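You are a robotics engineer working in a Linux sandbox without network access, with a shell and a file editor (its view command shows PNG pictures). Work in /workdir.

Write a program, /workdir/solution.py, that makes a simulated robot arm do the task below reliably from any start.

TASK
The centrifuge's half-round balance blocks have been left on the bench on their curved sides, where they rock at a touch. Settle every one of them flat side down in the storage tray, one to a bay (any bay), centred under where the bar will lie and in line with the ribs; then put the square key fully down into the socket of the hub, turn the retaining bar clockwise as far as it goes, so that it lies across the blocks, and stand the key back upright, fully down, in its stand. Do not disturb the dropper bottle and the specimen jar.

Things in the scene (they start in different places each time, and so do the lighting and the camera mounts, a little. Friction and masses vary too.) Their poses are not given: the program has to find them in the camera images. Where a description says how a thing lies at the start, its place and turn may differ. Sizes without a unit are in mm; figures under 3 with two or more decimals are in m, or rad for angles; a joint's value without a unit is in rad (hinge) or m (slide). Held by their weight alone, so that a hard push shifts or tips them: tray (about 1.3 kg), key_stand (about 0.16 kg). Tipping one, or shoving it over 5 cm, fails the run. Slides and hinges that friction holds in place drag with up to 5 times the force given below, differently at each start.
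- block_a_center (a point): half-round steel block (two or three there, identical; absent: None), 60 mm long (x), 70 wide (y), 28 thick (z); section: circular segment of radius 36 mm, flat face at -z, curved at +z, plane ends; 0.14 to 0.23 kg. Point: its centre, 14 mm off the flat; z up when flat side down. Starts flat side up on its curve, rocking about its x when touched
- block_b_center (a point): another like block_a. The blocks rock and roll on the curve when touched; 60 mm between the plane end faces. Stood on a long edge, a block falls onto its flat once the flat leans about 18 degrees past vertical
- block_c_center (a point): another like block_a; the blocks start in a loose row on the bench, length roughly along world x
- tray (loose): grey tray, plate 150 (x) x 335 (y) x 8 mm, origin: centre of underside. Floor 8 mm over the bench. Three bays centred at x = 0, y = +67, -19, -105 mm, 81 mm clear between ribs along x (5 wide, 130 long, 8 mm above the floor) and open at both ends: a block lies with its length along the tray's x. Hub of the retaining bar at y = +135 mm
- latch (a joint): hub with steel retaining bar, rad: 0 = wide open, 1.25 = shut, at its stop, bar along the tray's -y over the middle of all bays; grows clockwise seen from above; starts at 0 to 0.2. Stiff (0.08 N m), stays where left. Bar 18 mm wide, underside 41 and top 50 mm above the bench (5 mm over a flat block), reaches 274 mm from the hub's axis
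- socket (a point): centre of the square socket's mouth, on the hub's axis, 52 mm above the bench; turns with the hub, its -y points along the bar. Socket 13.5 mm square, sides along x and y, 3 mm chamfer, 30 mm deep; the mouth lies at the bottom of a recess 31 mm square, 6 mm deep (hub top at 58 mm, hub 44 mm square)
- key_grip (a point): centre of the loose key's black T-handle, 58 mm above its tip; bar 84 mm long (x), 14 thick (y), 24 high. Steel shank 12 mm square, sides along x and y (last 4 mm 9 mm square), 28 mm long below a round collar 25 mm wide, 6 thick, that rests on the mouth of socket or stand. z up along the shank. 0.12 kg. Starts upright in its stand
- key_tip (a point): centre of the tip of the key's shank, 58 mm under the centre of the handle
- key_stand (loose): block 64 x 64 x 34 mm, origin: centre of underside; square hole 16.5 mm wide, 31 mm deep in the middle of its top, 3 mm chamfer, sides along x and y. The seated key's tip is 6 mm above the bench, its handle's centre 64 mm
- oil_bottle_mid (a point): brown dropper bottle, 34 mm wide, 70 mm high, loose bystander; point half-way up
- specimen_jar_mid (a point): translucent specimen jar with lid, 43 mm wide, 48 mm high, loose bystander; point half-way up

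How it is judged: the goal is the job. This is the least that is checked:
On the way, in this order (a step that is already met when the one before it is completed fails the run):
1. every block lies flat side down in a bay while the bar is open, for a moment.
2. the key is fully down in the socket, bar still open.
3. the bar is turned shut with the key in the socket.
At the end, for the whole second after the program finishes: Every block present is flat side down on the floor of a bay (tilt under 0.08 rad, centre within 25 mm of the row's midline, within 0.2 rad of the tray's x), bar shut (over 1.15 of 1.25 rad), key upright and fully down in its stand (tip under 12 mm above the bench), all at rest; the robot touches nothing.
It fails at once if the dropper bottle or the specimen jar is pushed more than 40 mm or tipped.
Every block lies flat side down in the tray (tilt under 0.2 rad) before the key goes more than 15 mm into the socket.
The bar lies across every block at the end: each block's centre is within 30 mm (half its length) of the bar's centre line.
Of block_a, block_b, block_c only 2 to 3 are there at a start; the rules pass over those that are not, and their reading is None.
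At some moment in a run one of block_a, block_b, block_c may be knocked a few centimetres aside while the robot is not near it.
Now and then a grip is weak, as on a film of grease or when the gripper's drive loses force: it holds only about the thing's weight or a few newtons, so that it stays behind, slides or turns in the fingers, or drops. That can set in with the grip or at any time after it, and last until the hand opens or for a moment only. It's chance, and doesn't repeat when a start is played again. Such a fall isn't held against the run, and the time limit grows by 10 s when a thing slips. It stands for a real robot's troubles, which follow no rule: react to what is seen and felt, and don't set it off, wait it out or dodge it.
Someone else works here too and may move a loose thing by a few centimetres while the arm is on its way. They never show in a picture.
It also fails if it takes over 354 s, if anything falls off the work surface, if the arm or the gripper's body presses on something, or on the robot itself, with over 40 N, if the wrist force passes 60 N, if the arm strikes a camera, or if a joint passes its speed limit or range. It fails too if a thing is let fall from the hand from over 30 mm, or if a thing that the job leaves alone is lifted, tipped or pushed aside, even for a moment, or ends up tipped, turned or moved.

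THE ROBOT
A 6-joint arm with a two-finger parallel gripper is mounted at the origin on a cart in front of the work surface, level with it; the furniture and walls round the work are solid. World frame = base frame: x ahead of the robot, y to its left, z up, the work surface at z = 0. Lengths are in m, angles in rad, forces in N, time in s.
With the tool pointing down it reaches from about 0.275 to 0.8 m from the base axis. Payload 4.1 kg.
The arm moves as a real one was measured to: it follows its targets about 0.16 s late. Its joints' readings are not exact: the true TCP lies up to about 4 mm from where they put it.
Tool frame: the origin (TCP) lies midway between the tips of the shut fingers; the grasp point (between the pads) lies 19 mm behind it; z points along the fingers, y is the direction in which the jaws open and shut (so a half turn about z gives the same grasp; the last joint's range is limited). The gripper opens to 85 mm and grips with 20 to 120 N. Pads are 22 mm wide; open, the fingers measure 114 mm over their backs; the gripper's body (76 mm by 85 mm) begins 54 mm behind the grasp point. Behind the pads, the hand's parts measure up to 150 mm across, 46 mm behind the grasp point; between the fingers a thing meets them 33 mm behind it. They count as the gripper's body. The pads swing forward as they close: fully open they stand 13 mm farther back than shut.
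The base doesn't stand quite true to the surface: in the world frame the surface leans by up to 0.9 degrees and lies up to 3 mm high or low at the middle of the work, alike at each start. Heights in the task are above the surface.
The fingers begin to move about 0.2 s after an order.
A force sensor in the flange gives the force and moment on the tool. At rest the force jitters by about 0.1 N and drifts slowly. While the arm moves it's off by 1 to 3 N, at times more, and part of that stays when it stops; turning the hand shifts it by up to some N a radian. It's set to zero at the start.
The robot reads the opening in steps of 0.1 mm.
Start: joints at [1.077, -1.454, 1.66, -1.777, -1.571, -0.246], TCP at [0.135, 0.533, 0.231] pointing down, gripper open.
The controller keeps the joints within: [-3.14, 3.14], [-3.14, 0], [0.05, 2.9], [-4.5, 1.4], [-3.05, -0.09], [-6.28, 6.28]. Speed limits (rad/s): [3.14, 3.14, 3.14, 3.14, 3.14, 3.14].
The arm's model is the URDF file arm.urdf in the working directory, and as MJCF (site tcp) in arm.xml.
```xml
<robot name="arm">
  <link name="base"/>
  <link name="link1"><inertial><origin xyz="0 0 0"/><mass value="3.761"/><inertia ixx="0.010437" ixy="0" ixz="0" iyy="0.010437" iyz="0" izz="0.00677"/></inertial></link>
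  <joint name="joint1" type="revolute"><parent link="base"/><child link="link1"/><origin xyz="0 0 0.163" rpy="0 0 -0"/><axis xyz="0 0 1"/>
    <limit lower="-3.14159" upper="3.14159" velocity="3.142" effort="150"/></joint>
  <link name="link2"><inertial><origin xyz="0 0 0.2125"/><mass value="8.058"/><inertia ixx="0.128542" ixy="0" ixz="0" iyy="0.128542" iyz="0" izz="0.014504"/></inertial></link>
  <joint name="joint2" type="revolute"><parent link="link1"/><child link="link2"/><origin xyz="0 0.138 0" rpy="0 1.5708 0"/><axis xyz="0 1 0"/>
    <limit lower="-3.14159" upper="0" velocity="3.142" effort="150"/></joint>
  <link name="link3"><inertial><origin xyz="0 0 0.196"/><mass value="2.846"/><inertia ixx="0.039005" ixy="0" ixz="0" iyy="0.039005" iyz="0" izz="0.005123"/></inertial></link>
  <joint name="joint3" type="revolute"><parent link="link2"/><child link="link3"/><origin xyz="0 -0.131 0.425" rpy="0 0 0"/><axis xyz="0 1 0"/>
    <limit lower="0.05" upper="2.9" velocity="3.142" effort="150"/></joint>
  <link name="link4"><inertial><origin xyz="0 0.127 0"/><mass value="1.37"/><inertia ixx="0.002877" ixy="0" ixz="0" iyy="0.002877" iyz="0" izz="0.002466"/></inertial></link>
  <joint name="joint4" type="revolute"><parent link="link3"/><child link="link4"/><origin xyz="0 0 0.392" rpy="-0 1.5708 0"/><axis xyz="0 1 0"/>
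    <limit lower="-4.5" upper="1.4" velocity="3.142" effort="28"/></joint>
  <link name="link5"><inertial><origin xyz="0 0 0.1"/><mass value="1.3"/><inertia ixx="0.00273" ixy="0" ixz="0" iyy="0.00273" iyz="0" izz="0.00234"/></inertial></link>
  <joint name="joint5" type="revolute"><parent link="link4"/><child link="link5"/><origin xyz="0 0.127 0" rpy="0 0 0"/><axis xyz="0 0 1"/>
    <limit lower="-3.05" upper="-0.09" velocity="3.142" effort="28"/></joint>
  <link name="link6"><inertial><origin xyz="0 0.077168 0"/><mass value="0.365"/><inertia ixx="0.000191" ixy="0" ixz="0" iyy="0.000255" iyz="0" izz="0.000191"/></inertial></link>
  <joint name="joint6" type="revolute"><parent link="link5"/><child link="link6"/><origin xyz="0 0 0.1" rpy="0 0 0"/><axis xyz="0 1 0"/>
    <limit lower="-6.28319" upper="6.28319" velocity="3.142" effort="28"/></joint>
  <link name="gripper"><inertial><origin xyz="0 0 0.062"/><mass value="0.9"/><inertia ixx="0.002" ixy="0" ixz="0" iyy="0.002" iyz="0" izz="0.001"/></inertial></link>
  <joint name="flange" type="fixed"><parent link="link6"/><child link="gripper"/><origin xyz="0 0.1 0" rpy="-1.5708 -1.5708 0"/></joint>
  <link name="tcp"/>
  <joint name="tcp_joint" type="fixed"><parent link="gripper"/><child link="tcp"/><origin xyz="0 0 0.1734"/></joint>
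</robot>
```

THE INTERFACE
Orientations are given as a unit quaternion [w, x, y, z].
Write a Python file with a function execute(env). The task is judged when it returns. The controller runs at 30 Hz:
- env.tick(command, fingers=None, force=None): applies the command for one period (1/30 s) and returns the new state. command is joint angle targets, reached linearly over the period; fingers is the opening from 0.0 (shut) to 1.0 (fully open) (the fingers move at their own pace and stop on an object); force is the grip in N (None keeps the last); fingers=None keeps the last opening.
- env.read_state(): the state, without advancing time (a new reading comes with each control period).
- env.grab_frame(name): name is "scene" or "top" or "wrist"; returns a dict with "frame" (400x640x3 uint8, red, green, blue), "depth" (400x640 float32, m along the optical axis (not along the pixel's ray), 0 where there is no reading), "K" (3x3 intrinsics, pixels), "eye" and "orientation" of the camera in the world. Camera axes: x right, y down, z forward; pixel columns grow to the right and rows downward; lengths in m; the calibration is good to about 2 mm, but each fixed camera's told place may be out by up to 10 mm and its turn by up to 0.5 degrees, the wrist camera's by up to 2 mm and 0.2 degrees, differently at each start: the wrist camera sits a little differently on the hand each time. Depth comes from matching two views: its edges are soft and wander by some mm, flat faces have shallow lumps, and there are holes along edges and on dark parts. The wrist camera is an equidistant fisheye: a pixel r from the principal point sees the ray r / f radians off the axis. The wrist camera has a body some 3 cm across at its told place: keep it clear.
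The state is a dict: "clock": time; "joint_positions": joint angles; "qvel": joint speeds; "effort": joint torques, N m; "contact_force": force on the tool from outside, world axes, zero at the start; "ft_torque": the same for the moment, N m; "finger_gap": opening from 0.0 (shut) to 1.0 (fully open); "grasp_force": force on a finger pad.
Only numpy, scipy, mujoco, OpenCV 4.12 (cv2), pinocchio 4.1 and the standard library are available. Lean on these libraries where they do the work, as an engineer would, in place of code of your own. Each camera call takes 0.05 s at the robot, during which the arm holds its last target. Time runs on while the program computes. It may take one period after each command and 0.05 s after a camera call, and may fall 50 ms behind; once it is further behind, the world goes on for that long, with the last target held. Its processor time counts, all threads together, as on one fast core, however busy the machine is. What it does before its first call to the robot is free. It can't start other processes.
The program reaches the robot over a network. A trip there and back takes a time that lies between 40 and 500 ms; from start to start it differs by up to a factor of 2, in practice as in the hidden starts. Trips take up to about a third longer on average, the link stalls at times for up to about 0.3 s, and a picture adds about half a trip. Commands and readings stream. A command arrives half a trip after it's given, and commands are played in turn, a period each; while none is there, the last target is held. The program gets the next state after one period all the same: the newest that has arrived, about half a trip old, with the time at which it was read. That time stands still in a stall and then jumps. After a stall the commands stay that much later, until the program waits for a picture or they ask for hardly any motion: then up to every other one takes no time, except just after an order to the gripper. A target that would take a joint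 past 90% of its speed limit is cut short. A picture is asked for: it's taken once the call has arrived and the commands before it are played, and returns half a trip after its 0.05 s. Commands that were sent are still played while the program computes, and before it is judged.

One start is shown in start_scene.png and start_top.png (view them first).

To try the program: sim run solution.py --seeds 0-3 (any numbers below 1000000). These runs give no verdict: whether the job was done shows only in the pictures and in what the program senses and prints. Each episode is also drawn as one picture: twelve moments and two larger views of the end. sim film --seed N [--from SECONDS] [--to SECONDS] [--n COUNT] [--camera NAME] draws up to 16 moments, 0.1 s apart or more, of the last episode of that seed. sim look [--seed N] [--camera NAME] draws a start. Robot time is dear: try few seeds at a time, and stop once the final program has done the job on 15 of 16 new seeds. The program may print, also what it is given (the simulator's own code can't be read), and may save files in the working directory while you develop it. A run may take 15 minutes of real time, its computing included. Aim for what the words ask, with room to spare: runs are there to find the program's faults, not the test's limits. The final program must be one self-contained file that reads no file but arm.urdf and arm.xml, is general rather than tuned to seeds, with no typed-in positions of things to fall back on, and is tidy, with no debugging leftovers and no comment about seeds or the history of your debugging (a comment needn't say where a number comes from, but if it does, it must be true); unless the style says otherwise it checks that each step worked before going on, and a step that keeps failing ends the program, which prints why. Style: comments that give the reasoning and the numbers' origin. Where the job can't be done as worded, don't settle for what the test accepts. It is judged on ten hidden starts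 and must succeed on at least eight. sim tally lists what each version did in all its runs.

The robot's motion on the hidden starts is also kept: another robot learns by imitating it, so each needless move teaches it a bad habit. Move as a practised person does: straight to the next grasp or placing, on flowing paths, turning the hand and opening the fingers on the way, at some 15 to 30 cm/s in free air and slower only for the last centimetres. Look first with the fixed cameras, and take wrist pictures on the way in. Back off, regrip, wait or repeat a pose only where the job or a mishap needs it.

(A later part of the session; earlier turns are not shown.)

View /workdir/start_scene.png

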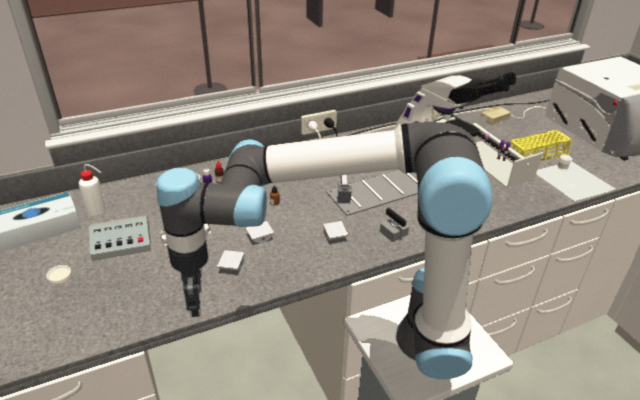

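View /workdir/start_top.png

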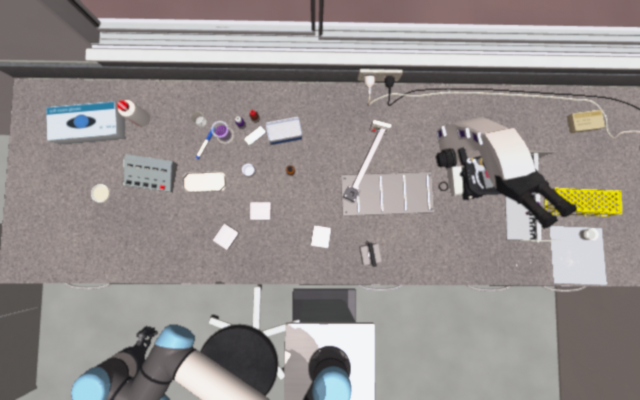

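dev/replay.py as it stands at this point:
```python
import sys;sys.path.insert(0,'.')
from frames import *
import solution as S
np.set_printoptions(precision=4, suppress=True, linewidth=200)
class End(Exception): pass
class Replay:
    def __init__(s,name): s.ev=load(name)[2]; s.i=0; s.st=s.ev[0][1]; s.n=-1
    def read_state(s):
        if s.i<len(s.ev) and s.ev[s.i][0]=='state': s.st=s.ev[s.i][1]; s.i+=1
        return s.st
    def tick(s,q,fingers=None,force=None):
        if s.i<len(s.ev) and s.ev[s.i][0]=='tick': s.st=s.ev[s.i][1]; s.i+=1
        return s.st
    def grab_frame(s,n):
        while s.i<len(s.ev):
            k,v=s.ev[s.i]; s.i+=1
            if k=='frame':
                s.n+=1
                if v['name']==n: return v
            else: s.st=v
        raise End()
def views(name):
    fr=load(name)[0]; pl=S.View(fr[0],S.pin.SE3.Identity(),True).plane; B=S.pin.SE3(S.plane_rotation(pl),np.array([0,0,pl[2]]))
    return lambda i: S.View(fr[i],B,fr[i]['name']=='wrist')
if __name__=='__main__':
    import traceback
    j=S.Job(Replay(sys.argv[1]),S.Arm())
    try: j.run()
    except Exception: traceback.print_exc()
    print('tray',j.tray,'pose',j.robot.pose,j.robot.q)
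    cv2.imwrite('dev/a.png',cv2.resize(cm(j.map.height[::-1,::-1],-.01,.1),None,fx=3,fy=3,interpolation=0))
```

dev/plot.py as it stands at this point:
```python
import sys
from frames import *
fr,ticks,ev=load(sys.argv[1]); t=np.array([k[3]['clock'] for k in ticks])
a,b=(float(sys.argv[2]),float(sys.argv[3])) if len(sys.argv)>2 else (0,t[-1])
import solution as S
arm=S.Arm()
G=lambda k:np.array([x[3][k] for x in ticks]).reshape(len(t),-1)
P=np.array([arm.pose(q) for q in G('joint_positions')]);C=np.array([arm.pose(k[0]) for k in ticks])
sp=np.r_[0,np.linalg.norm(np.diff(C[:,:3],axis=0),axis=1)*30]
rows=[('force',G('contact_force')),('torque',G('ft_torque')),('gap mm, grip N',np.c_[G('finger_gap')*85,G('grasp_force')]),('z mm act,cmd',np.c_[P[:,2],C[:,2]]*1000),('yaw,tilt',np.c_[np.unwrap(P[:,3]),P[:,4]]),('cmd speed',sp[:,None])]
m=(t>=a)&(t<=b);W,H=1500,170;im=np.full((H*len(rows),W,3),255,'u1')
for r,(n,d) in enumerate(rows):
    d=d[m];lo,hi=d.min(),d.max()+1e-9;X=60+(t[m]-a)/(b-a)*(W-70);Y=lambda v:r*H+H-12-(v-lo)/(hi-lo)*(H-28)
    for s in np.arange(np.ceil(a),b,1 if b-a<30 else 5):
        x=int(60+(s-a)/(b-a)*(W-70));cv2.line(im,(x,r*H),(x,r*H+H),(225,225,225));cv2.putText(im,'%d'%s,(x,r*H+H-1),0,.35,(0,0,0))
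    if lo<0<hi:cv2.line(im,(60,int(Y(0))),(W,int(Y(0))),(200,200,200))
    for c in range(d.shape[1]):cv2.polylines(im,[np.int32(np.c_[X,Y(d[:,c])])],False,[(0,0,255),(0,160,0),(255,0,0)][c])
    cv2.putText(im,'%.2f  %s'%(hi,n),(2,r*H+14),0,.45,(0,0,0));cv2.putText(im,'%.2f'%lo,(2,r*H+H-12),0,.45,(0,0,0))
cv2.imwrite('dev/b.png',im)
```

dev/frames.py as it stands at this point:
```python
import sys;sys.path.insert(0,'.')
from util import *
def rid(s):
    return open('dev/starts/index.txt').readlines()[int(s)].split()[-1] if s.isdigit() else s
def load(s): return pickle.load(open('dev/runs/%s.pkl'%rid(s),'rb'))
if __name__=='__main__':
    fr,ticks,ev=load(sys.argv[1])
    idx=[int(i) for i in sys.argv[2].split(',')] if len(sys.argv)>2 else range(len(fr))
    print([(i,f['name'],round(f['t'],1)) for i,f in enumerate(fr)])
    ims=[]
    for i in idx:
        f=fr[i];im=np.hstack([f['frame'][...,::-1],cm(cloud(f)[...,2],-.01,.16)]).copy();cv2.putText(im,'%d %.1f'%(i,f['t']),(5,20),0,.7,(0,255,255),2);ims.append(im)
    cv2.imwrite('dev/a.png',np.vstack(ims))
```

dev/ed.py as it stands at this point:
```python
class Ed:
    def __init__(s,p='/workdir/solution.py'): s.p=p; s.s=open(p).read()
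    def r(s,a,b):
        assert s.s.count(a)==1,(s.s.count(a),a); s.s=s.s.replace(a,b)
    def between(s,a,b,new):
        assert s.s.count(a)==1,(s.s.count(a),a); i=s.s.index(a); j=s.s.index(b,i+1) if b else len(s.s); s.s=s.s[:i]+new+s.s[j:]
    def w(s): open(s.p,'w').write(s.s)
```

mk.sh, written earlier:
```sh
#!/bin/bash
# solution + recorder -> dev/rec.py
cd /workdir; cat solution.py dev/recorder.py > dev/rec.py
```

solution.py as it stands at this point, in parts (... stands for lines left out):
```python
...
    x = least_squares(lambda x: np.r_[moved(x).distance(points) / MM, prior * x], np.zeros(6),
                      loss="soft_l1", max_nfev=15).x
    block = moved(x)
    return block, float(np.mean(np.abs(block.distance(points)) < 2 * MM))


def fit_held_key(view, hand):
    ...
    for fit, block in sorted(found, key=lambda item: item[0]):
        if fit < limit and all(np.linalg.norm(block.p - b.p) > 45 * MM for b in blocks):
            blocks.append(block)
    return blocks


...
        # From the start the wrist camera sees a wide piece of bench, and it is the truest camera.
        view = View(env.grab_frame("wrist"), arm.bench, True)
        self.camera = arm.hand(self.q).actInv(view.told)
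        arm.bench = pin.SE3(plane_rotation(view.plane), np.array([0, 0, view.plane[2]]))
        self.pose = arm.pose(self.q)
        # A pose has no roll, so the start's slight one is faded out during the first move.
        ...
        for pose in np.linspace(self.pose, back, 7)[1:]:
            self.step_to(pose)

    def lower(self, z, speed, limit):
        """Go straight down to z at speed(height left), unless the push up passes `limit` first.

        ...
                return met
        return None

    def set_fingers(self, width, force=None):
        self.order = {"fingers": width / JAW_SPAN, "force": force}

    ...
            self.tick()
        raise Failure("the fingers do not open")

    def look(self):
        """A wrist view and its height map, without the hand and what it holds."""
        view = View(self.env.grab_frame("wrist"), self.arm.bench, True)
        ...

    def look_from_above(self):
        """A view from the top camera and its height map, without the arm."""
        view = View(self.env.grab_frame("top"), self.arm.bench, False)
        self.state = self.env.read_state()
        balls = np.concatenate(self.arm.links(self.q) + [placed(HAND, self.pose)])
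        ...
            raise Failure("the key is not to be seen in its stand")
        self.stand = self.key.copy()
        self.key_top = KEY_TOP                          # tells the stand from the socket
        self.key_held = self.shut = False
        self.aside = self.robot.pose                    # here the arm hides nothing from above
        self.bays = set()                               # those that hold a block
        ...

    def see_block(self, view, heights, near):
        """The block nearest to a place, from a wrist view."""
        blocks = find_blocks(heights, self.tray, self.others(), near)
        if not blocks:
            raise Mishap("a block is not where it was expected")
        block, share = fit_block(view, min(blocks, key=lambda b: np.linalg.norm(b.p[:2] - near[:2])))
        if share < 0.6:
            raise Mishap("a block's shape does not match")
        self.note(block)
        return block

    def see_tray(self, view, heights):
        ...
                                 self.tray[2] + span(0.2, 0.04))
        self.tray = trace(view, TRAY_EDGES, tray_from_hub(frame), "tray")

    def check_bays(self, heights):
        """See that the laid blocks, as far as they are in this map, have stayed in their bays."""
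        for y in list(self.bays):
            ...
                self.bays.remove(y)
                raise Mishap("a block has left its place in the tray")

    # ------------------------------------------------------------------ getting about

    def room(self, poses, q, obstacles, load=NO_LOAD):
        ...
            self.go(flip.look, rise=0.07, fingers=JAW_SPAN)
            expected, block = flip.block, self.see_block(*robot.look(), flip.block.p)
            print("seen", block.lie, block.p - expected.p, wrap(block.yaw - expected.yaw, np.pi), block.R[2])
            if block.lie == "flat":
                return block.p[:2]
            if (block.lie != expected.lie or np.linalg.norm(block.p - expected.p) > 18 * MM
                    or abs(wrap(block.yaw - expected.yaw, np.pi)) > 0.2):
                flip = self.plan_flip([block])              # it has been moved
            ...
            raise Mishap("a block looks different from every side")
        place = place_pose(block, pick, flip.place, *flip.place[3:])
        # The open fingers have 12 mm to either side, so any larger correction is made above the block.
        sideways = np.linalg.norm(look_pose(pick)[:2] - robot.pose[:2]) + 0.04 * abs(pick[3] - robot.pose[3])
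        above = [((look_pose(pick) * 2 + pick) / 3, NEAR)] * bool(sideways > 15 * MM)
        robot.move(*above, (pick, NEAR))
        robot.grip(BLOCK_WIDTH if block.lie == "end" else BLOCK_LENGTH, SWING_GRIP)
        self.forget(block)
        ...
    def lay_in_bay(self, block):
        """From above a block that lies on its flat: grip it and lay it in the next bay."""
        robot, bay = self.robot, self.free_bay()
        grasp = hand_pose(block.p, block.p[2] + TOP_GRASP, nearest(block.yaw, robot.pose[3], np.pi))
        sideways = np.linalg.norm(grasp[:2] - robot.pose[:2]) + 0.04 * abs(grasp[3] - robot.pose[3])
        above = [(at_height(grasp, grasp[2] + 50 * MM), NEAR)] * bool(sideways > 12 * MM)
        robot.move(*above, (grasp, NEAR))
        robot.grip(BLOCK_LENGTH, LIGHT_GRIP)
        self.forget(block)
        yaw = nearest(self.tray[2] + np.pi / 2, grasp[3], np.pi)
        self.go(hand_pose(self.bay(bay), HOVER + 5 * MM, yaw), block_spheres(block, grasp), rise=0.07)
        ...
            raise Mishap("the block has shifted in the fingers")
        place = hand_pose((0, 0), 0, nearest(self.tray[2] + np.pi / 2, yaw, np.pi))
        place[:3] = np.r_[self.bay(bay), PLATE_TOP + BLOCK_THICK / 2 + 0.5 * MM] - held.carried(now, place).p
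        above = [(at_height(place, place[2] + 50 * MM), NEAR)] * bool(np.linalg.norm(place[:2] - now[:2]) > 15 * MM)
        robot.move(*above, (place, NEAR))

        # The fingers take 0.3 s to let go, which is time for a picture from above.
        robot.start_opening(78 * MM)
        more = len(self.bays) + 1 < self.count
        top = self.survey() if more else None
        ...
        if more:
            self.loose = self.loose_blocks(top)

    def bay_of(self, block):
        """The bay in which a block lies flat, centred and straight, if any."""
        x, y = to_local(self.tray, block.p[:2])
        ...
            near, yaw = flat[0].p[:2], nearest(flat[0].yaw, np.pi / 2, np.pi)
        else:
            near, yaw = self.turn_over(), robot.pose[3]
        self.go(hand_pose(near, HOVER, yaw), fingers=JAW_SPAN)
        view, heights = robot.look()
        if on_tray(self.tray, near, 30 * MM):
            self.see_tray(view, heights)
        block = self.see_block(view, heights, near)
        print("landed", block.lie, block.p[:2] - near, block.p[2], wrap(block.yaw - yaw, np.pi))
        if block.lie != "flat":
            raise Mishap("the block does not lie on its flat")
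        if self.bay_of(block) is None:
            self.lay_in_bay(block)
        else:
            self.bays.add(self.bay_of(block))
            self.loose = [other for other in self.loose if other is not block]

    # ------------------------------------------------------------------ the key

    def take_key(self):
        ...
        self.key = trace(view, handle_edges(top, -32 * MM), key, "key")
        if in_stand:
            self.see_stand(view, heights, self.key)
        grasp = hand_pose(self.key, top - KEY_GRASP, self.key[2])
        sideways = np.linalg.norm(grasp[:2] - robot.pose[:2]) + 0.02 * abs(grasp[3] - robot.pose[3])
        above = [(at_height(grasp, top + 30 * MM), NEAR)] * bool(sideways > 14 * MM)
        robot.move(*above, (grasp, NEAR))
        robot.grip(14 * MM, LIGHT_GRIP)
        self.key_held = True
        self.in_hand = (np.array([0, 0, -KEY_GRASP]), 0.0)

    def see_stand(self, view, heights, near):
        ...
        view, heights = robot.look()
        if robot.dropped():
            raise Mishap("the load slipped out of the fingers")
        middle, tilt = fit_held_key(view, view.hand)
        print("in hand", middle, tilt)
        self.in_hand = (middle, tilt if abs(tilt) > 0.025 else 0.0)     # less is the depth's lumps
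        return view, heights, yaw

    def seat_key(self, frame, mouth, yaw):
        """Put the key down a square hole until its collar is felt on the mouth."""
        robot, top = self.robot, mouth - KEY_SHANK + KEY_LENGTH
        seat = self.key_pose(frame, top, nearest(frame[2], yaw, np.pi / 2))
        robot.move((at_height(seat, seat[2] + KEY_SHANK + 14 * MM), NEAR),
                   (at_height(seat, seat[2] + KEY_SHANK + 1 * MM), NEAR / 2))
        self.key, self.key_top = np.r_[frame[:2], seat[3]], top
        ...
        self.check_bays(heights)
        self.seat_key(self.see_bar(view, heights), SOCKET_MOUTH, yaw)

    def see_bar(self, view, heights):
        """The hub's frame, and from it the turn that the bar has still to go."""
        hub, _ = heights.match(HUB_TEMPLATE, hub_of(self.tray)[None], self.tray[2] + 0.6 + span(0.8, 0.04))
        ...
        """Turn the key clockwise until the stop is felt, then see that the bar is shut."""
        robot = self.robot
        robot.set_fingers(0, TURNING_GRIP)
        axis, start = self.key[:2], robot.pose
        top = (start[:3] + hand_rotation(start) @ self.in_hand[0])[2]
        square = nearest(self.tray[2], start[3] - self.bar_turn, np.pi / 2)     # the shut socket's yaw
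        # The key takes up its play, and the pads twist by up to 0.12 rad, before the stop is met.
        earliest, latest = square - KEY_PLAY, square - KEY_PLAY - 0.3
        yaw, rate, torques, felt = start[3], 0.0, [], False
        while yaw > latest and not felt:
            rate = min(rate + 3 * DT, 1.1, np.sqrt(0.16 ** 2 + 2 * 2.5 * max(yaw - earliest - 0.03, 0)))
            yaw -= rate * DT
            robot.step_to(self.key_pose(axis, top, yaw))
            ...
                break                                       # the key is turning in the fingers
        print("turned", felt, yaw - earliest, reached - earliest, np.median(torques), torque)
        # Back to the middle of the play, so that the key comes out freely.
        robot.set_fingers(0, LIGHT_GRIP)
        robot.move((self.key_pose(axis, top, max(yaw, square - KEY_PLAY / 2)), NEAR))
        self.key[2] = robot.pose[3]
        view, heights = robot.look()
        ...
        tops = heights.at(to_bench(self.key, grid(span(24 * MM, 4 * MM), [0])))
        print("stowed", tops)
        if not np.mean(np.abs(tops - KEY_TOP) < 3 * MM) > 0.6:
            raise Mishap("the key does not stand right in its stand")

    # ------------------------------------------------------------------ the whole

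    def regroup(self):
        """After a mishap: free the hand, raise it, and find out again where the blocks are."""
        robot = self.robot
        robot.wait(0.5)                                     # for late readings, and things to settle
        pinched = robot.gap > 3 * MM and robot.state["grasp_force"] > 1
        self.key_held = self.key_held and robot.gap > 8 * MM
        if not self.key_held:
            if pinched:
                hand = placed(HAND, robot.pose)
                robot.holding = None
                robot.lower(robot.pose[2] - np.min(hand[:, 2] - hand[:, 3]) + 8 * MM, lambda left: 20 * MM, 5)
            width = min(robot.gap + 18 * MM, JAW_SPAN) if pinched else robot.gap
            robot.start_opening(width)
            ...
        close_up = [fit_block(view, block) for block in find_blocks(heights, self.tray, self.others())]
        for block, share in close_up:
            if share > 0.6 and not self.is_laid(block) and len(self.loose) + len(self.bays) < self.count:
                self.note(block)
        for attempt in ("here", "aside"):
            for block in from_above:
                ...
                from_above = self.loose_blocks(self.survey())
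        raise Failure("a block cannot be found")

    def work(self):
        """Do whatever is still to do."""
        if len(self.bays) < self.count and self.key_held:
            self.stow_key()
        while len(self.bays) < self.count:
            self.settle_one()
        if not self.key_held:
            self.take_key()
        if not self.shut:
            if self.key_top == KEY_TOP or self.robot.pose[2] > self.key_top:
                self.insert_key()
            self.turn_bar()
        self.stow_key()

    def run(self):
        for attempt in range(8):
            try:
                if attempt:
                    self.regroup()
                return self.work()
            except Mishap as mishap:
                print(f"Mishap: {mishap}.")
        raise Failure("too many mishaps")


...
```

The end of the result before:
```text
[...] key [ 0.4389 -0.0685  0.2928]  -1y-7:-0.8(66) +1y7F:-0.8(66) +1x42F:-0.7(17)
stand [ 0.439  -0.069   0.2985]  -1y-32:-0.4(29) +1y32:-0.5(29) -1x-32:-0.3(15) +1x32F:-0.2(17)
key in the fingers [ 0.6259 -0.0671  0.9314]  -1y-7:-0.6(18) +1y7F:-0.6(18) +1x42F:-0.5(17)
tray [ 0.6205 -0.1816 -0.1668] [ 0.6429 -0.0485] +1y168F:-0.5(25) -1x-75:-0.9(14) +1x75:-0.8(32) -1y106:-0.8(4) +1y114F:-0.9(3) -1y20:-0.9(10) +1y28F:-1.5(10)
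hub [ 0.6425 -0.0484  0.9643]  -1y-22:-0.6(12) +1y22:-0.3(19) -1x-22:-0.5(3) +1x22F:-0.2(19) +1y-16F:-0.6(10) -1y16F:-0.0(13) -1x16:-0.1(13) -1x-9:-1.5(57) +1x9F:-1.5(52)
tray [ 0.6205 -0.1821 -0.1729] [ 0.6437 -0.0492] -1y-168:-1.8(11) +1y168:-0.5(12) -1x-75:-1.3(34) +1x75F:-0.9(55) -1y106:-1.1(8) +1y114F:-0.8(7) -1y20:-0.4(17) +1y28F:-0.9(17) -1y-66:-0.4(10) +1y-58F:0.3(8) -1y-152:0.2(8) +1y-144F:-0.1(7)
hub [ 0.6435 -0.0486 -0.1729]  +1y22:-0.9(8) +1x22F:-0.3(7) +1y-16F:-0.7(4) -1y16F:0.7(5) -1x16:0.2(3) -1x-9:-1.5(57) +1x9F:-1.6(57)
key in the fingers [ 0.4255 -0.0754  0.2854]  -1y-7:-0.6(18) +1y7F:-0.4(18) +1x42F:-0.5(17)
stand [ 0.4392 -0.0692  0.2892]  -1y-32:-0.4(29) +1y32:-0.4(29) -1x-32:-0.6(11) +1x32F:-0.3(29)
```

```bash
cd /workdir; cat > dev/t6.py <<'E'
from replay import *
for seed,ids,tray in(('1',(6,10,12),[.6452,-.0918,.1825]),('4',(6,11,17),[.6203,-.182,-.1633])):
  V=views(seed)
  for i in ids:
    v=V(i);t=S.trace(v,S.TRAY_EDGES,tray,'')
    b,sh=S.fit_block(v,S.Block.resting('flat',np.r_[S.to_bench(t,(0,.067)),t[2]],.008),True);print(seed,i,S.to_local(t,b.p[:2])-(0,.067),b.p[2],sh)
E
python3 dev/t6.py; python3 dev/plot.py 1 13 18; python3 dev/frames.py 1 4,6
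```

View /workdir/dev/a.png

View /workdir/dev/b.png

```text
1 6 [0.     0.0035] 0.021810135325488037 0.9971305595408895
1 10 [0.     0.0034] 0.02181110817780251 0.996937212863706
1 12 [0.    0.003] 0.02188241067664259 0.9982046678635548
4 6 [-0.      0.0027] 0.021961471237973193 1.0
4 11 [-0.      0.0029] 0.021976400310461473 0.9984917043740573
4 17 [0.0001 0.0033] 0.021891268529670976 1.0
[(0, 'wrist', 0), (1, 'top', 0), (2, 'wrist', 3.2), (3, 'wrist', 10.1), (4, 'wrist', 14.1), (5, 'top', 15.5), (6, 'wrist', 16.0), (7, 'wrist', 18.9), (8, 'wrist', 25.6), (9, 'wrist', 30.8), (10, 'wrist', 32.7), (11, 'wrist', 35.1), (12, 'wrist', 39.0), (13, 'wrist', 42.9), (14, 'wrist', 50.1), (15, 'wrist', 52.2), (16, 'wrist', 56.7)]
```

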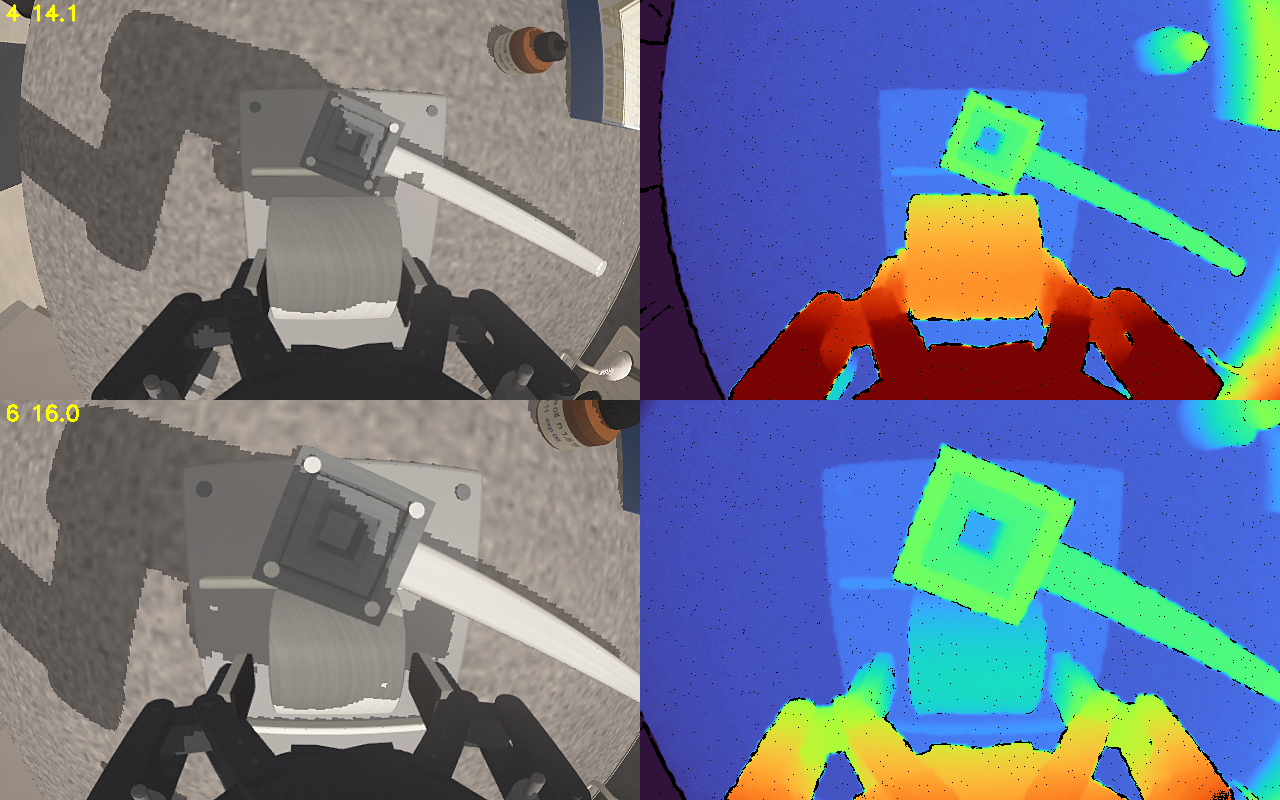

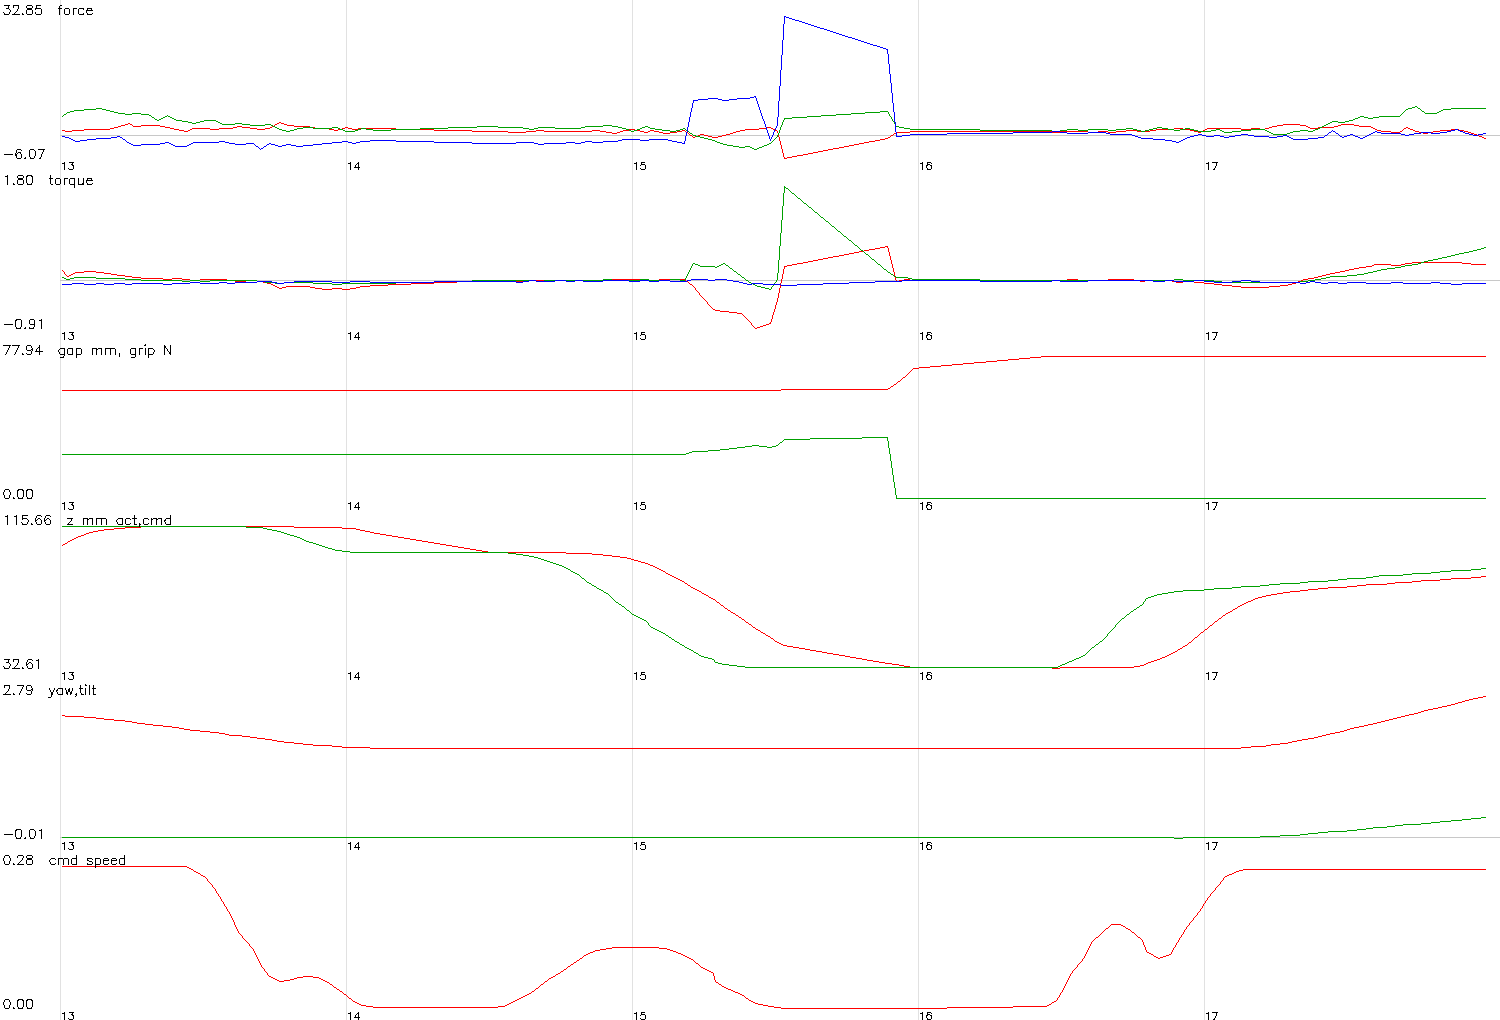

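```bash
cd /workdir; cat > dev/e5.py <<'E'
from ed import Ed
e=Ed()
e.between("    def lower(self","    def set_fingers",'''    def approach(self, goal, lined_up, speed=NEAR):
        """Move in on a goal just seen, with the sideways correction over by the height `lined_up`."""
        self.move((at_height(goal, max(min(lined_up, self.pose[2]), goal[2])), NEAR), (goal, speed))

    def lower(self, z, limit, lead=lambda left: 4 * MM):
        """Go straight down to z, unless the push up passes `limit` first: then ease off and give the push.

        A contact is felt 0.3 s late or more, and grows by 11 N for each mm that the target runs
        on.  So the target leads the last reading by no more than lead(height left), which bounds
        the force however slow the link is.
        """
        rest, speed, waited = self.force, 0.0, 0.0
        for _ in range(600):
            reached = self.arm.pose(self.state["joint_positions"])[2]
            push = self.force - rest
            if push[2] > limit:
                for pose in np.linspace(self.pose, at_height(self.pose, reached + push[2] / STIFFNESS), 4)[1:]:
                    self.step_to(pose)
                return push
            waited += DT * (self.pose[2] <= z)
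            if reached < z + 0.3 * MM or waited > 0.6:
                return None
            if self.dropped():
                raise Mishap("the load slipped out of the fingers")
            floor = reached - lead(self.pose[2] - z)
            speed += 0.5 * (np.clip((self.pose[2] - floor) / 0.1, 0, 0.06) - speed)
            self.step_to(at_height(self.pose, max(z, self.pose[2] - speed * DT)))
        raise Mishap("the hand does not come down")

''')
e.r('''    def look(self):''','''    def realign(self, error):
        """Shift the bench frame, so that what the wrist camera sees falls where the top camera has it."""
        self.arm.bench = self.arm.bench * pin.SE3(np.eye(3), np.r_[error, 0])
        self.pose = self.pose - (*error, 0, 0, 0)

    def look(self):''')
e.r('''self.env.grab_frame("top"), self.arm.bench''','''self.env.grab_frame("top"), self.top_frame''')
e.r('''        arm.bench = pin.SE3(plane_rotation(view.plane)''','''        arm.bench = self.top_frame = pin.SE3(plane_rotation(view.plane)''')
e.r("self.key_held = self.shut = False","self.aligned = self.key_held = self.shut = self.stowed = False")
e.r('''        self.note(block)
        return block
''','''        return block
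''')
e.r('''        blocks = find_blocks(heights, self.tray, self.others(), near)
''','''        if self.shut:                                       # look past the bar
            heights.height[heights.height > 42 * MM] = np.nan
        blocks = find_blocks(heights, self.tray, self.others(), near)
''')
e.between("    def check_bays","    # ------------------------------------------------------------------ getting about",'''    def check_bays(self, heights, tray):
        """Any laid block that this map shows off the middle of its bay counts as loose again."""
        shifts = span(60 * MM, 2 * MM)
        for y in list(self.bays):
            misfit = heights.misfit(BAY_TEMPLATE, to_bench(tray, grid(shifts, [y])), [tray[2]])[:, 0]
            shift = np.mean(shifts[misfit < misfit.min() + 0.02])
            centred = misfit[np.abs(shifts) <= 4 * MM].min()
            print("bay", y, shift, misfit.min(), centred)
            # A bay that is out of sight fits every shift alike.
            if centred > UNSEEN + 0.1 or (abs(shift) > 11 * MM and centred > misfit.min() + 0.05):
                self.bays.remove(y)
                self.loose.append(Block.resting("flat", np.r_[to_bench(self.tray, (shift, y)), self.tray[2]], PLATE_TOP))

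''')
e.r('''            if block.lie == "flat":
                return block.p[:2]
''','''            error = block.p[:2] - expected.p[:2]
            if not self.aligned and np.linalg.norm(error) < 20 * MM:    # more is not the camera's error
                self.aligned = True
                robot.realign(error)
                block.p[:2] -= error
            self.note(block)
            if block.lie == "flat":
                return block.p[:2]
''')
e.r("np.linalg.norm(block.p - expected.p) > 18 * MM","np.linalg.norm(block.p - expected.p) > 10 * MM")
e.r('''        sideways = np.linalg.norm(look_pose(pick)[:2] - robot.pose[:2]) + 0.04 * abs(pick[3] - robot.pose[3])
        above = [((look_pose(pick) * 2 + pick) / 3, NEAR)] * bool(sideways > 15 * MM)
''','''        sideways = np.linalg.norm(look_pose(pick)[:2] - robot.pose[:2]) + 0.04 * np.abs(pick - robot.pose)[3:].sum()
        above = [((look_pose(pick) * 3 + pick) / 4, NEAR)] if sideways > 12 * MM else []
''')
e.between("        grasp = hand_pose(block.p, block.p[2] + TOP_GRASP","        robot.grip(BLOCK_LENGTH, LIGHT",'''        grasp = hand_pose(block.p, block.p[2] + TOP_GRASP, nearest(block.yaw, robot.pose[3], np.pi))
        x, y = to_local(np.r_[hub_of(self.tray), self.tray[2] + self.bar_turn], block.p[:2])
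        if abs(x) < 70 * MM and -0.3 < y < 0:               # keep the outer finger off the open bar
            grasp[:2] += 14 * MM * heading(nearest(block.yaw, self.tray[2] - np.pi / 2, np.pi))
        robot.approach(grasp, block.p[2] + 45 * MM)
''')
e.between("        above = [(at_height(place, place[2] + 50","\n        # The fingers take",'''        robot.approach(place, HOVER - 2 * MM)               # the hub's corner passes within 4 mm
''')
e.r('''    def bay_of(self''','''    def straighten(self, block):
        """Put a block that has been knocked under the shut bar back in the middle of its bay."""
        robot, (x, y) = self.robot, to_local(self.tray, block.p[:2])
        bay = min(BAYS, key=lambda middle: abs(middle - y))
        if abs(y - bay) > 10 * MM or abs(x) > 80 * MM:
            raise Failure("a block has left its bay with the bar shut")
        if abs(x) < 13 * MM:                                # both end faces are clear of the bar
            grasp = hand_pose(block.p, block.p[2] + TOP_GRASP, nearest(block.yaw, robot.pose[3], np.pi))
            robot.approach(grasp, HOVER - 5 * MM)
            robot.grip(BLOCK_LENGTH, LIGHT_GRIP)
            robot.move((hand_pose(self.bay(bay), grasp[2] + 0.5 * MM,
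                                  nearest(self.tray[2] + np.pi / 2, grasp[3], np.pi)), NEAR / 3))
            robot.start_opening(78 * MM)
            robot.await_opening(70 * MM)
        else:
            # Push its outer end with the sides of both fingers, which also squares it.
            side, yaw = np.sign(x), nearest(self.tray[2], robot.pose[3], np.pi)
            touch = side * (BLOCK_LENGTH / 2 + 11 * MM)
            start, end, clear = (hand_pose(to_bench(self.tray, (touch + more, y)), 32 * MM, yaw)
                                 for more in (x + side * 12 * MM, 0, side * 10 * MM))
            self.go(at_height(start, HOVER), fingers=24 * MM)
            robot.move((start, NEAR), (at_height(start, start[2] - 1 * MM), NEAR), (end, NEAR / 4))
            robot.move((clear, NEAR))
        self.note(Block.resting("flat", np.r_[self.bay(bay), self.tray[2]], PLATE_TOP))

    def bay_of(self''')
e.r('''        self.go(hand_pose(near, HOVER, yaw), fingers=JAW_SPAN)
''','''        self.go(hand_pose(near, HOVER, yaw), rise=HOVER * bool(flat), fingers=JAW_SPAN)
''')
e.r('''        print("landed"''','''        self.note(block)
        print("landed"''')
e.between("        if self.bay_of(block) is None:","    # ------------------------------------------------------------------ the key",'''        if self.bay_of(block) is not None:
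            self.bays.add(self.bay_of(block))
            self.loose = [other for other in self.loose if other is not block]
        elif self.shut:
            self.straighten(block)
        else:
            self.lay_in_bay(block)

''')
e.between("        grasp = hand_pose(self.key, top - KEY_GRASP","        robot.grip(14",'''        robot.approach(hand_pose(self.key, top - KEY_GRASP, self.key[2]), top + 22 * MM)
''')
e.r("        self.key_held = True\n","        self.key_held, self.stowed = True, False\n")
e.between('''        middle, tilt = fit_held_key''',"        return view, heights, yaw",'''        self.in_hand = fit_held_key(view, view.hand)
        print("in hand", *self.in_hand)
''')
e.between("        robot.move((at_height(seat, seat[2] + KEY_SHANK + 14","    def see_bar",'''        robot.approach(at_height(seat, seat[2] + KEY_SHANK + 2 * MM), seat[2] + KEY_SHANK + 12 * MM, NEAR / 2)
        self.key, self.key_top = np.r_[frame[:2], seat[3]], top

        def lead(left):
            """Short while the tip and then the shank's shoulder pass the chamfer; nothing is met below."""
            return np.interp(left / MM, [17.5, 19.5], [12, 4]) * MM

        for _ in range(4):
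            push = robot.lower(seat[2] - 1.5 * MM, 7, lead)
            print("seated", push, robot.pose[2] - seat[2])
            if robot.pose[2] < seat[2] + 2 * MM:
                return
            if np.linalg.norm(push[:2]) < 1.5:
                break
            # Caught on the chamfer, which pushes it towards the hole.
            robot.move((robot.pose + (*(push[:2] / np.linalg.norm(push[:2]) * 1.2 * MM), 0, 0, 0), NEAR / 8))
            robot.wait(0.25)
        raise Mishap("the key does not go down the hole")

    def insert_key(self):
        """Put the key in the socket, unless a block turns out to need settling again first."""
        view, heights, yaw = self.carry_key(np.r_[hub_of(self.tray), self.tray[2] + self.bar_turn], HUB_TOP)
        self.see_tray(view, heights)
        self.check_bays(heights, self.tray)
        if not self.loose:
            self.seat_key(self.see_bar(view, heights), SOCKET_MOUTH, yaw)

''')
e.r('''        axis, start = self.key[:2], robot.pose
        top = (start[:3] + hand_rotation(start) @ self.in_hand[0])[2]
''','''        start = robot.pose
        *axis, top = start[:3] + hand_rotation(start) @ self.in_hand[0]
''')
e.r("# The key takes up its play, and the pads twist by up to 0.12 rad, before the stop is met.","# The key takes up its play, and the pads twist by 0.05 to 0.17 rad, before the stop is met.")
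e.r("square - KEY_PLAY, square - KEY_PLAY - 0.3","square - KEY_PLAY - 0.03, square - KEY_PLAY - 0.35")
e.r("np.sqrt(0.16 ** 2 + 2 * 2.5 * max(yaw - earliest - 0.03, 0))","np.sqrt(0.18 ** 2 + 2 * 2.5 * max(yaw - earliest, 0))")
e.r('''        robot.set_fingers(0, LIGHT_GRIP)
''','')
e.r('''            raise Mishap("the key does not stand right in its stand")
''','''            raise Mishap("the key does not stand right in its stand")
        self.stowed = True

    def inspect(self):
        """A last look from above, where the hub tells that camera's error."""
        _, heights = self.robot.look_from_above()
        hub, misfit = heights.match(HUB_TEMPLATE, around(hub_of(self.tray), 20 * MM, 4 * MM), self.tray[2] + span(0.04, 0.01))
        print("inspect", hub - np.r_[hub_of(self.tray), self.tray[2]], misfit)
        self.check_bays(heights, tray_from_hub(hub) if misfit < 0.2 else self.tray)
''')
e.r("8 * MM, lambda left: 20 * MM, 5)","8 * MM, 5, lambda left: 6 * MM)")
e.between("    def work(self)","    def run(self)",'''    def work(self):
        """Do whatever comes next, until nothing is left."""
        for _ in range(40):
            laid = len(self.bays) == self.count
            if self.key_held and (self.shut or not laid):
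                self.stow_key()
            elif self.key_held and self.robot.pose[2] > SOCKET_MOUTH - KEY_SHANK + KEY_LENGTH:
                self.insert_key()
            elif self.key_held and self.key_top == KEY_TOP:
                self.insert_key()
            elif self.key_held:
                self.turn_bar()
            elif not laid:
                self.settle_one()
            elif not (self.shut and self.stowed):
                self.take_key()
            else:
                self.inspect()
                if not self.loose:
                    return
        raise Failure("the same steps keep coming round")

''')
e.w()
E
python3 dev/e5.py; dev/mk.sh; sim run dev/rec.py --seeds 9,10,13
```

```text
seed 9: ran (110.15 s, 1.04 s of it while the program computed)
  peaks (forces smoothed over 0.04 s; joint_speed as a share of its limit): {'wrist_N': 14.06, 'joint_speed': 0.66}; upsets: ['tray was moved 22 mm at 12.9 s', 'block_c knocked at 40.5 s']
  printed:
    0.0 plan 0.3944 [0.4743 0.2209 0.0234 1.6508 0.9076] [ 0.4754  0.233   0.0434  1.6508 -1.2566]
    2.7 seen curve [-0.0073 -0.0154 -0.0006] 0.0161 [-0.0059 -0.0274 -0.9996]
    9.0 landed flat [0.0022 0.0041] 0.0139 -0.0156
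    13.4 held [-0.0002  0.    ] -0.0 1.0
    15.3 laid [0.0003 0.0003] 0.0219 0.0013 1.0
    15.3 plan 0.2917 [ 0.5811  0.33    0.023   1.9708 -1.117 ] [0.576  0.317  0.0434 1.9708 1.0472]
    18.2 seen curve [-0.0003 -0.0017 -0.0004] -0.0062 [ 0.0083  0.0375 -0.9993]
    24.4 landed flat [-0.0001 -0.0026] 0.0138 0.0074
    29.4 held [-0.0002 -0.    ] 0.0001 1.0
    31.2 laid [0.0001 0.0003] 0.0219 -0.0027 1.0
    31.2 plan 0.4853 [ 0.5186  0.0288  0.023   0.6108 -1.117 ] [0.5043 0.0363 0.0434 0.6108 1.0472]
    33.4 seen curve [ 0.0048 -0.0017 -0.0005] 0.0415 [-0.0063 -0.0354 -0.9994]
    39.5 landed flat [-0.0003 -0.0042] 0.014 -0.1418
    44.0 held [-0.  0.] -0.0033 0.9985
    45.7 laid [ 0.     -0.0002] 0.022 -0.0054 0.9948
    48.0 key 0.0048 [ 0.012 -0.006 -0.1  ]
    48.0 stand 0.1464 [-0.002  0.     0.   ]
    51.5 in hand [-0.0012  0.0011 -0.0072] -0.0119
    51.5 bay 0.067 -0.001 0.0 0.0
    51.5 bay -0.105 0.001 0.0 0.0
    51.5 bay -0.019 -0.025 0.0 0.5
    53.1 in hand [-0.0016  0.0012 -0.0073] -0.011
    53.1 stand 0.0375 [-0.002 -0.002  0.05 ]
    56.4 seated [-1.6203  0.3724  9.398 ] -0.0004
    57.5 stowed [0.0761 0.0764 0.0763 0.0761 0.0759 0.0763 0.0761 0.0759 0.0756 0.0758 0.0758 0.0759 0.076 ]
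    59.7 landed flat [0.0042 0.0066] 0.022 -0.0043
    62.5 held [-0.0001  0.    ] 0.0003 0.9967
    64.3 laid [0.0001 0.0004] 0.022 -0.0034 0.9983
    66.7 key 0.0097 [0.004 0.    0.025]
    66.7 stand 0.1571 [-0.002  0.004  0.05 ]
    70.3 in hand [-0.0011  0.0012 -0.0071] -0.0107
    70.3 bay 0.067 0.0 0.0 0.0
    70.3 bay -0.105 0.001 0.0 0.0
    70.3 bay -0.019 0.001 0.0 0.0
    70.3 hub [-0.0002 -0.0004] 1.1125
    73.8 seated [-4.5569  0.3157 10.0041] -0.0005
    77.0 turned False -0.3212 -0.2705 0.2367 0.1853
    77.7 hub [-0.0006 -0.0004] 1.2508
    78.4 Mishap: the bar is not shut.
    80.0 key 0.0242 [-0.002  0.    -0.35 ]
    85.3 turned False -0.3242 -0.2718 0.2288 0.0685
    86.0 hub [0.0003 0.    ] 1.2468
    86.7 Mishap: the bar is not shut.
    88.2 key 0.0145 [-0.004  0.002 -0.35 ]
    93.5 turned False -0.3243 -0.2723 0.1996 0.021
    94.3 hub [-0.0008  0.0001] 1.2419
    95.0 Mishap: the bar is not shut.
    96.5 key 0.0097 [ 0.004  0.006 -0.375]
    99.4 turned True 0.4626 0.7795 0.5773 0.8338
    99.4 hub [0.0005 0.0002] 1.0953
    100.1 Mishap: the bar is not shut.
    101.6 key 0.0145 [0.002 0.002 0.825]
    106.5 Mishap: a pose is out of reach.
    107.6 Mishap: there is no way to the next place.
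    108.2 Mishap: there is no way to the next place.
    108.7 Mishap: there is no way to the next place.
    108.7 Stopped: too many mishaps.
    rec 0.406067
seed 10: ran (66.85 s, 0.62 s of it while the program computed)
  peaks (forces smoothed over 0.04 s; joint_speed as a share of its limit): {'wrist_N': 16.41, 'joint_speed': 0.51}; upsets: ['block_b knocked at 16.8 s']
  printed:
    0.0 plan 0.2374 [ 0.4185  0.2797  0.023   1.4908 -1.117 ] [0.4195 0.2677 0.0434 1.4908 1.0472]
    2.7 seen curve [ 0.0075 -0.0036 -0.0004] 0.0329 [ 0.0068  0.0393 -0.9992]
    9.0 landed flat [-0.0003 -0.0042] 0.0139 0.01
    13.9 held [-0.0001 -0.    ] 0.0001 0.9983
    15.9 laid [-0.0003  0.0001] 0.0219 -0.0033 1.0
    15.9 plan 0.2427 [ 0.4805  0.1212  0.023   1.4908 -1.117 ] [0.4815 0.0342 0.0434 1.4908 1.0472]
    18.0 seen curve [ 0.0027  0.0012 -0.0003] -0.0078 [ 0.0069  0.033  -0.9994]
    24.1 landed flat [-0.0002 -0.0013] 0.0141 0.0234
    28.2 held [-0. -0.] 0.0001 1.0
    30.2 laid [0.0001 0.0001] 0.0219 0.005 1.0
    30.2 plan 0.8124 [0.632  0.157  0.023  1.5708 0.9076] [ 0.557   0.119   0.0434  1.5708 -1.2566]
    32.9 seen curve [-0.0044  0.002  -0.0002] -0.0313 [ 0.0113  0.0333 -0.9994]
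    39.3 landed flat [-0.0008  0.001 ] 0.014 -0.0079
    43.9 held [ 0. -0.] 0.0001 1.0
    45.8 laid [-0.0001  0.0001] 0.0219 -0.003 0.9983
    47.8 key 0.0097 [ 0.006 -0.002  0.   ]
    47.8 stand 0.1464 [-0.002  0.     0.025]
    51.2 in hand [-0.0006 -0.0008 -0.0073] -0.0112
    51.2 bay 0.067 -0.003 0.0 0.0
    51.2 bay -0.105 -0.004 0.0 0.0
    51.2 bay -0.019 -0.002 0.0 0.0
    51.2 hub [-0.0003  0.0002] 1.145
    54.9 seated [-1.935   0.995   7.6002] -0.0004
    57.7 turned True -0.2379 -0.1781 0.3544 0.5891
    58.4 hub [ 0.     -0.0002] -0.0017
    60.1 in hand [-0.0008 -0.0007 -0.0072] -0.0081
    60.1 stand 0.0375 [0.    0.002 0.05 ]
    63.6 seated [-3.2064  2.1524 10.0895] -0.0002
    64.8 stowed [0.0757 0.0761 0.0761 0.076  0.0759 0.0755 0.076  0.0759 0.0762 0.076  0.0757 0.076  0.076 ]
    64.8 inspect [ 0.    0.   -0.01] 0.0128
    64.8 bay 0.067 -0.008 0.1058 0.1477
    64.8 bay -0.105 -0.0007 0.0875 0.0875
    64.8 bay -0.019 -0.001 0.1271 0.1271
    64.8 Done: the blocks lie in the tray, the bar is shut and the key is in its stand.
    rec 0.418784
seed 13: ran (68.19 s, 0.72 s of it while the program computed)
  peaks (forces smoothed over 0.04 s; joint_speed as a share of its limit): {'wrist_N': 18.9, 'joint_speed': 0.7}; upsets: ['tray was moved 32 mm at 12.3 s', 'block_a knocked at 50.0 s']
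  printed:
    0.0 plan 0.262 [ 0.487   0.2629  0.023   1.4908 -1.117 ] [0.488  0.2508 0.0434 1.4908 1.0472]
    2.8 seen curve [ 0.0054 -0.0179 -0.0003] 0.0457 [ 0.0076  0.0327 -0.9994]
    8.8 landed flat [ 0.005 -0.007] 0.0141 0.028
    13.2 held [-0.0004  0.    ] 0.0001 1.0
    15.3 laid [0.0002 0.0008] 0.0219 0.0025 0.9982
    15.3 plan 0.5394 [ 0.561   0.1019  0.023   2.7708 -1.117 ] [0.5739 0.0816 0.0434 2.7708 1.0472]
    17.6 seen curve [-0.0034  0.0086 -0.0003] 0.0082 [-0.0135 -0.0349 -0.9993]
    24.8 landed flat [-0.0015  0.0045] 0.0139 -0.0163
    29.0 held [ 0.0001 -0.    ] 0.0001 1.0
    30.8 laid [0.0005 0.0001] 0.022 -0.0069 0.9983
    30.8 plan 1.3094 [0.5432 0.4511 0.0234 4.3924 0.9076] [ 0.5223  0.3885  0.0434  2.8216 -1.2566]
    34.1 seen curve [-0.007   0.0034 -0.0007] 0.0333 [-0.0091 -0.0342 -0.9994]
    40.5 landed flat [-0.0007  0.0025] 0.0139 0.0147
    46.1 held [-0.0002  0.    ] -0.0 1.0
    47.9 laid [0.0004 0.0003] 0.022 0.003 1.0
    49.7 key 0.0145 [-0.002  0.004  0.1  ]
    49.7 stand 0.1518 [-0.002  0.     0.025]
    53.3 in hand [-0.0004  0.0013 -0.0076] -0.0049
    53.3 bay 0.067 0.002 0.1 0.1
    53.3 bay -0.105 -0.0 0.3 0.3
    53.3 bay -0.019 -0.003 0.25 0.25
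    53.3 hub [-0.0001  0.    ] 1.2345
    56.5 seated [-4.793   0.9302 11.8234] 0.0
    59.1 turned True -0.193 -0.1439 0.2434 0.4449
    59.7 hub [0.0002 0.0005] -0.0032
    61.7 in hand [-0.0004  0.0012 -0.0075] -0.0053
    61.7 stand 0.0429 [-0.002  0.     0.   ]
    65.3 seated [-2.4584  1.6986 11.2673] -0.0001
    66.4 stowed [0.0764 0.0754 0.076  0.0758 0.0757 0.0759 0.076  0.076  0.076  0.0758 0.0758 0.0759 0.0759]
    66.4 inspect [ 0.006  -0.004  -0.0325] 0.0262
    66.4 bay 0.067 -0.003 0.1026 0.1026
    66.4 bay -0.105 0.0013 0.1694 0.1694
    66.4 bay -0.019 0.002 0.0402 0.0402
    66.4 Done: the blocks lie in the tray, the bar is shut and the key is in its stand.
    rec 0.429822
seed 9 drawn, picture: /workdir/pics/film_29_9.png
seed 10 drawn, picture: /workdir/pics/film_29_10.png
seed 13 drawn, picture: /workdir/pics/film_29_13.png
3 run
```

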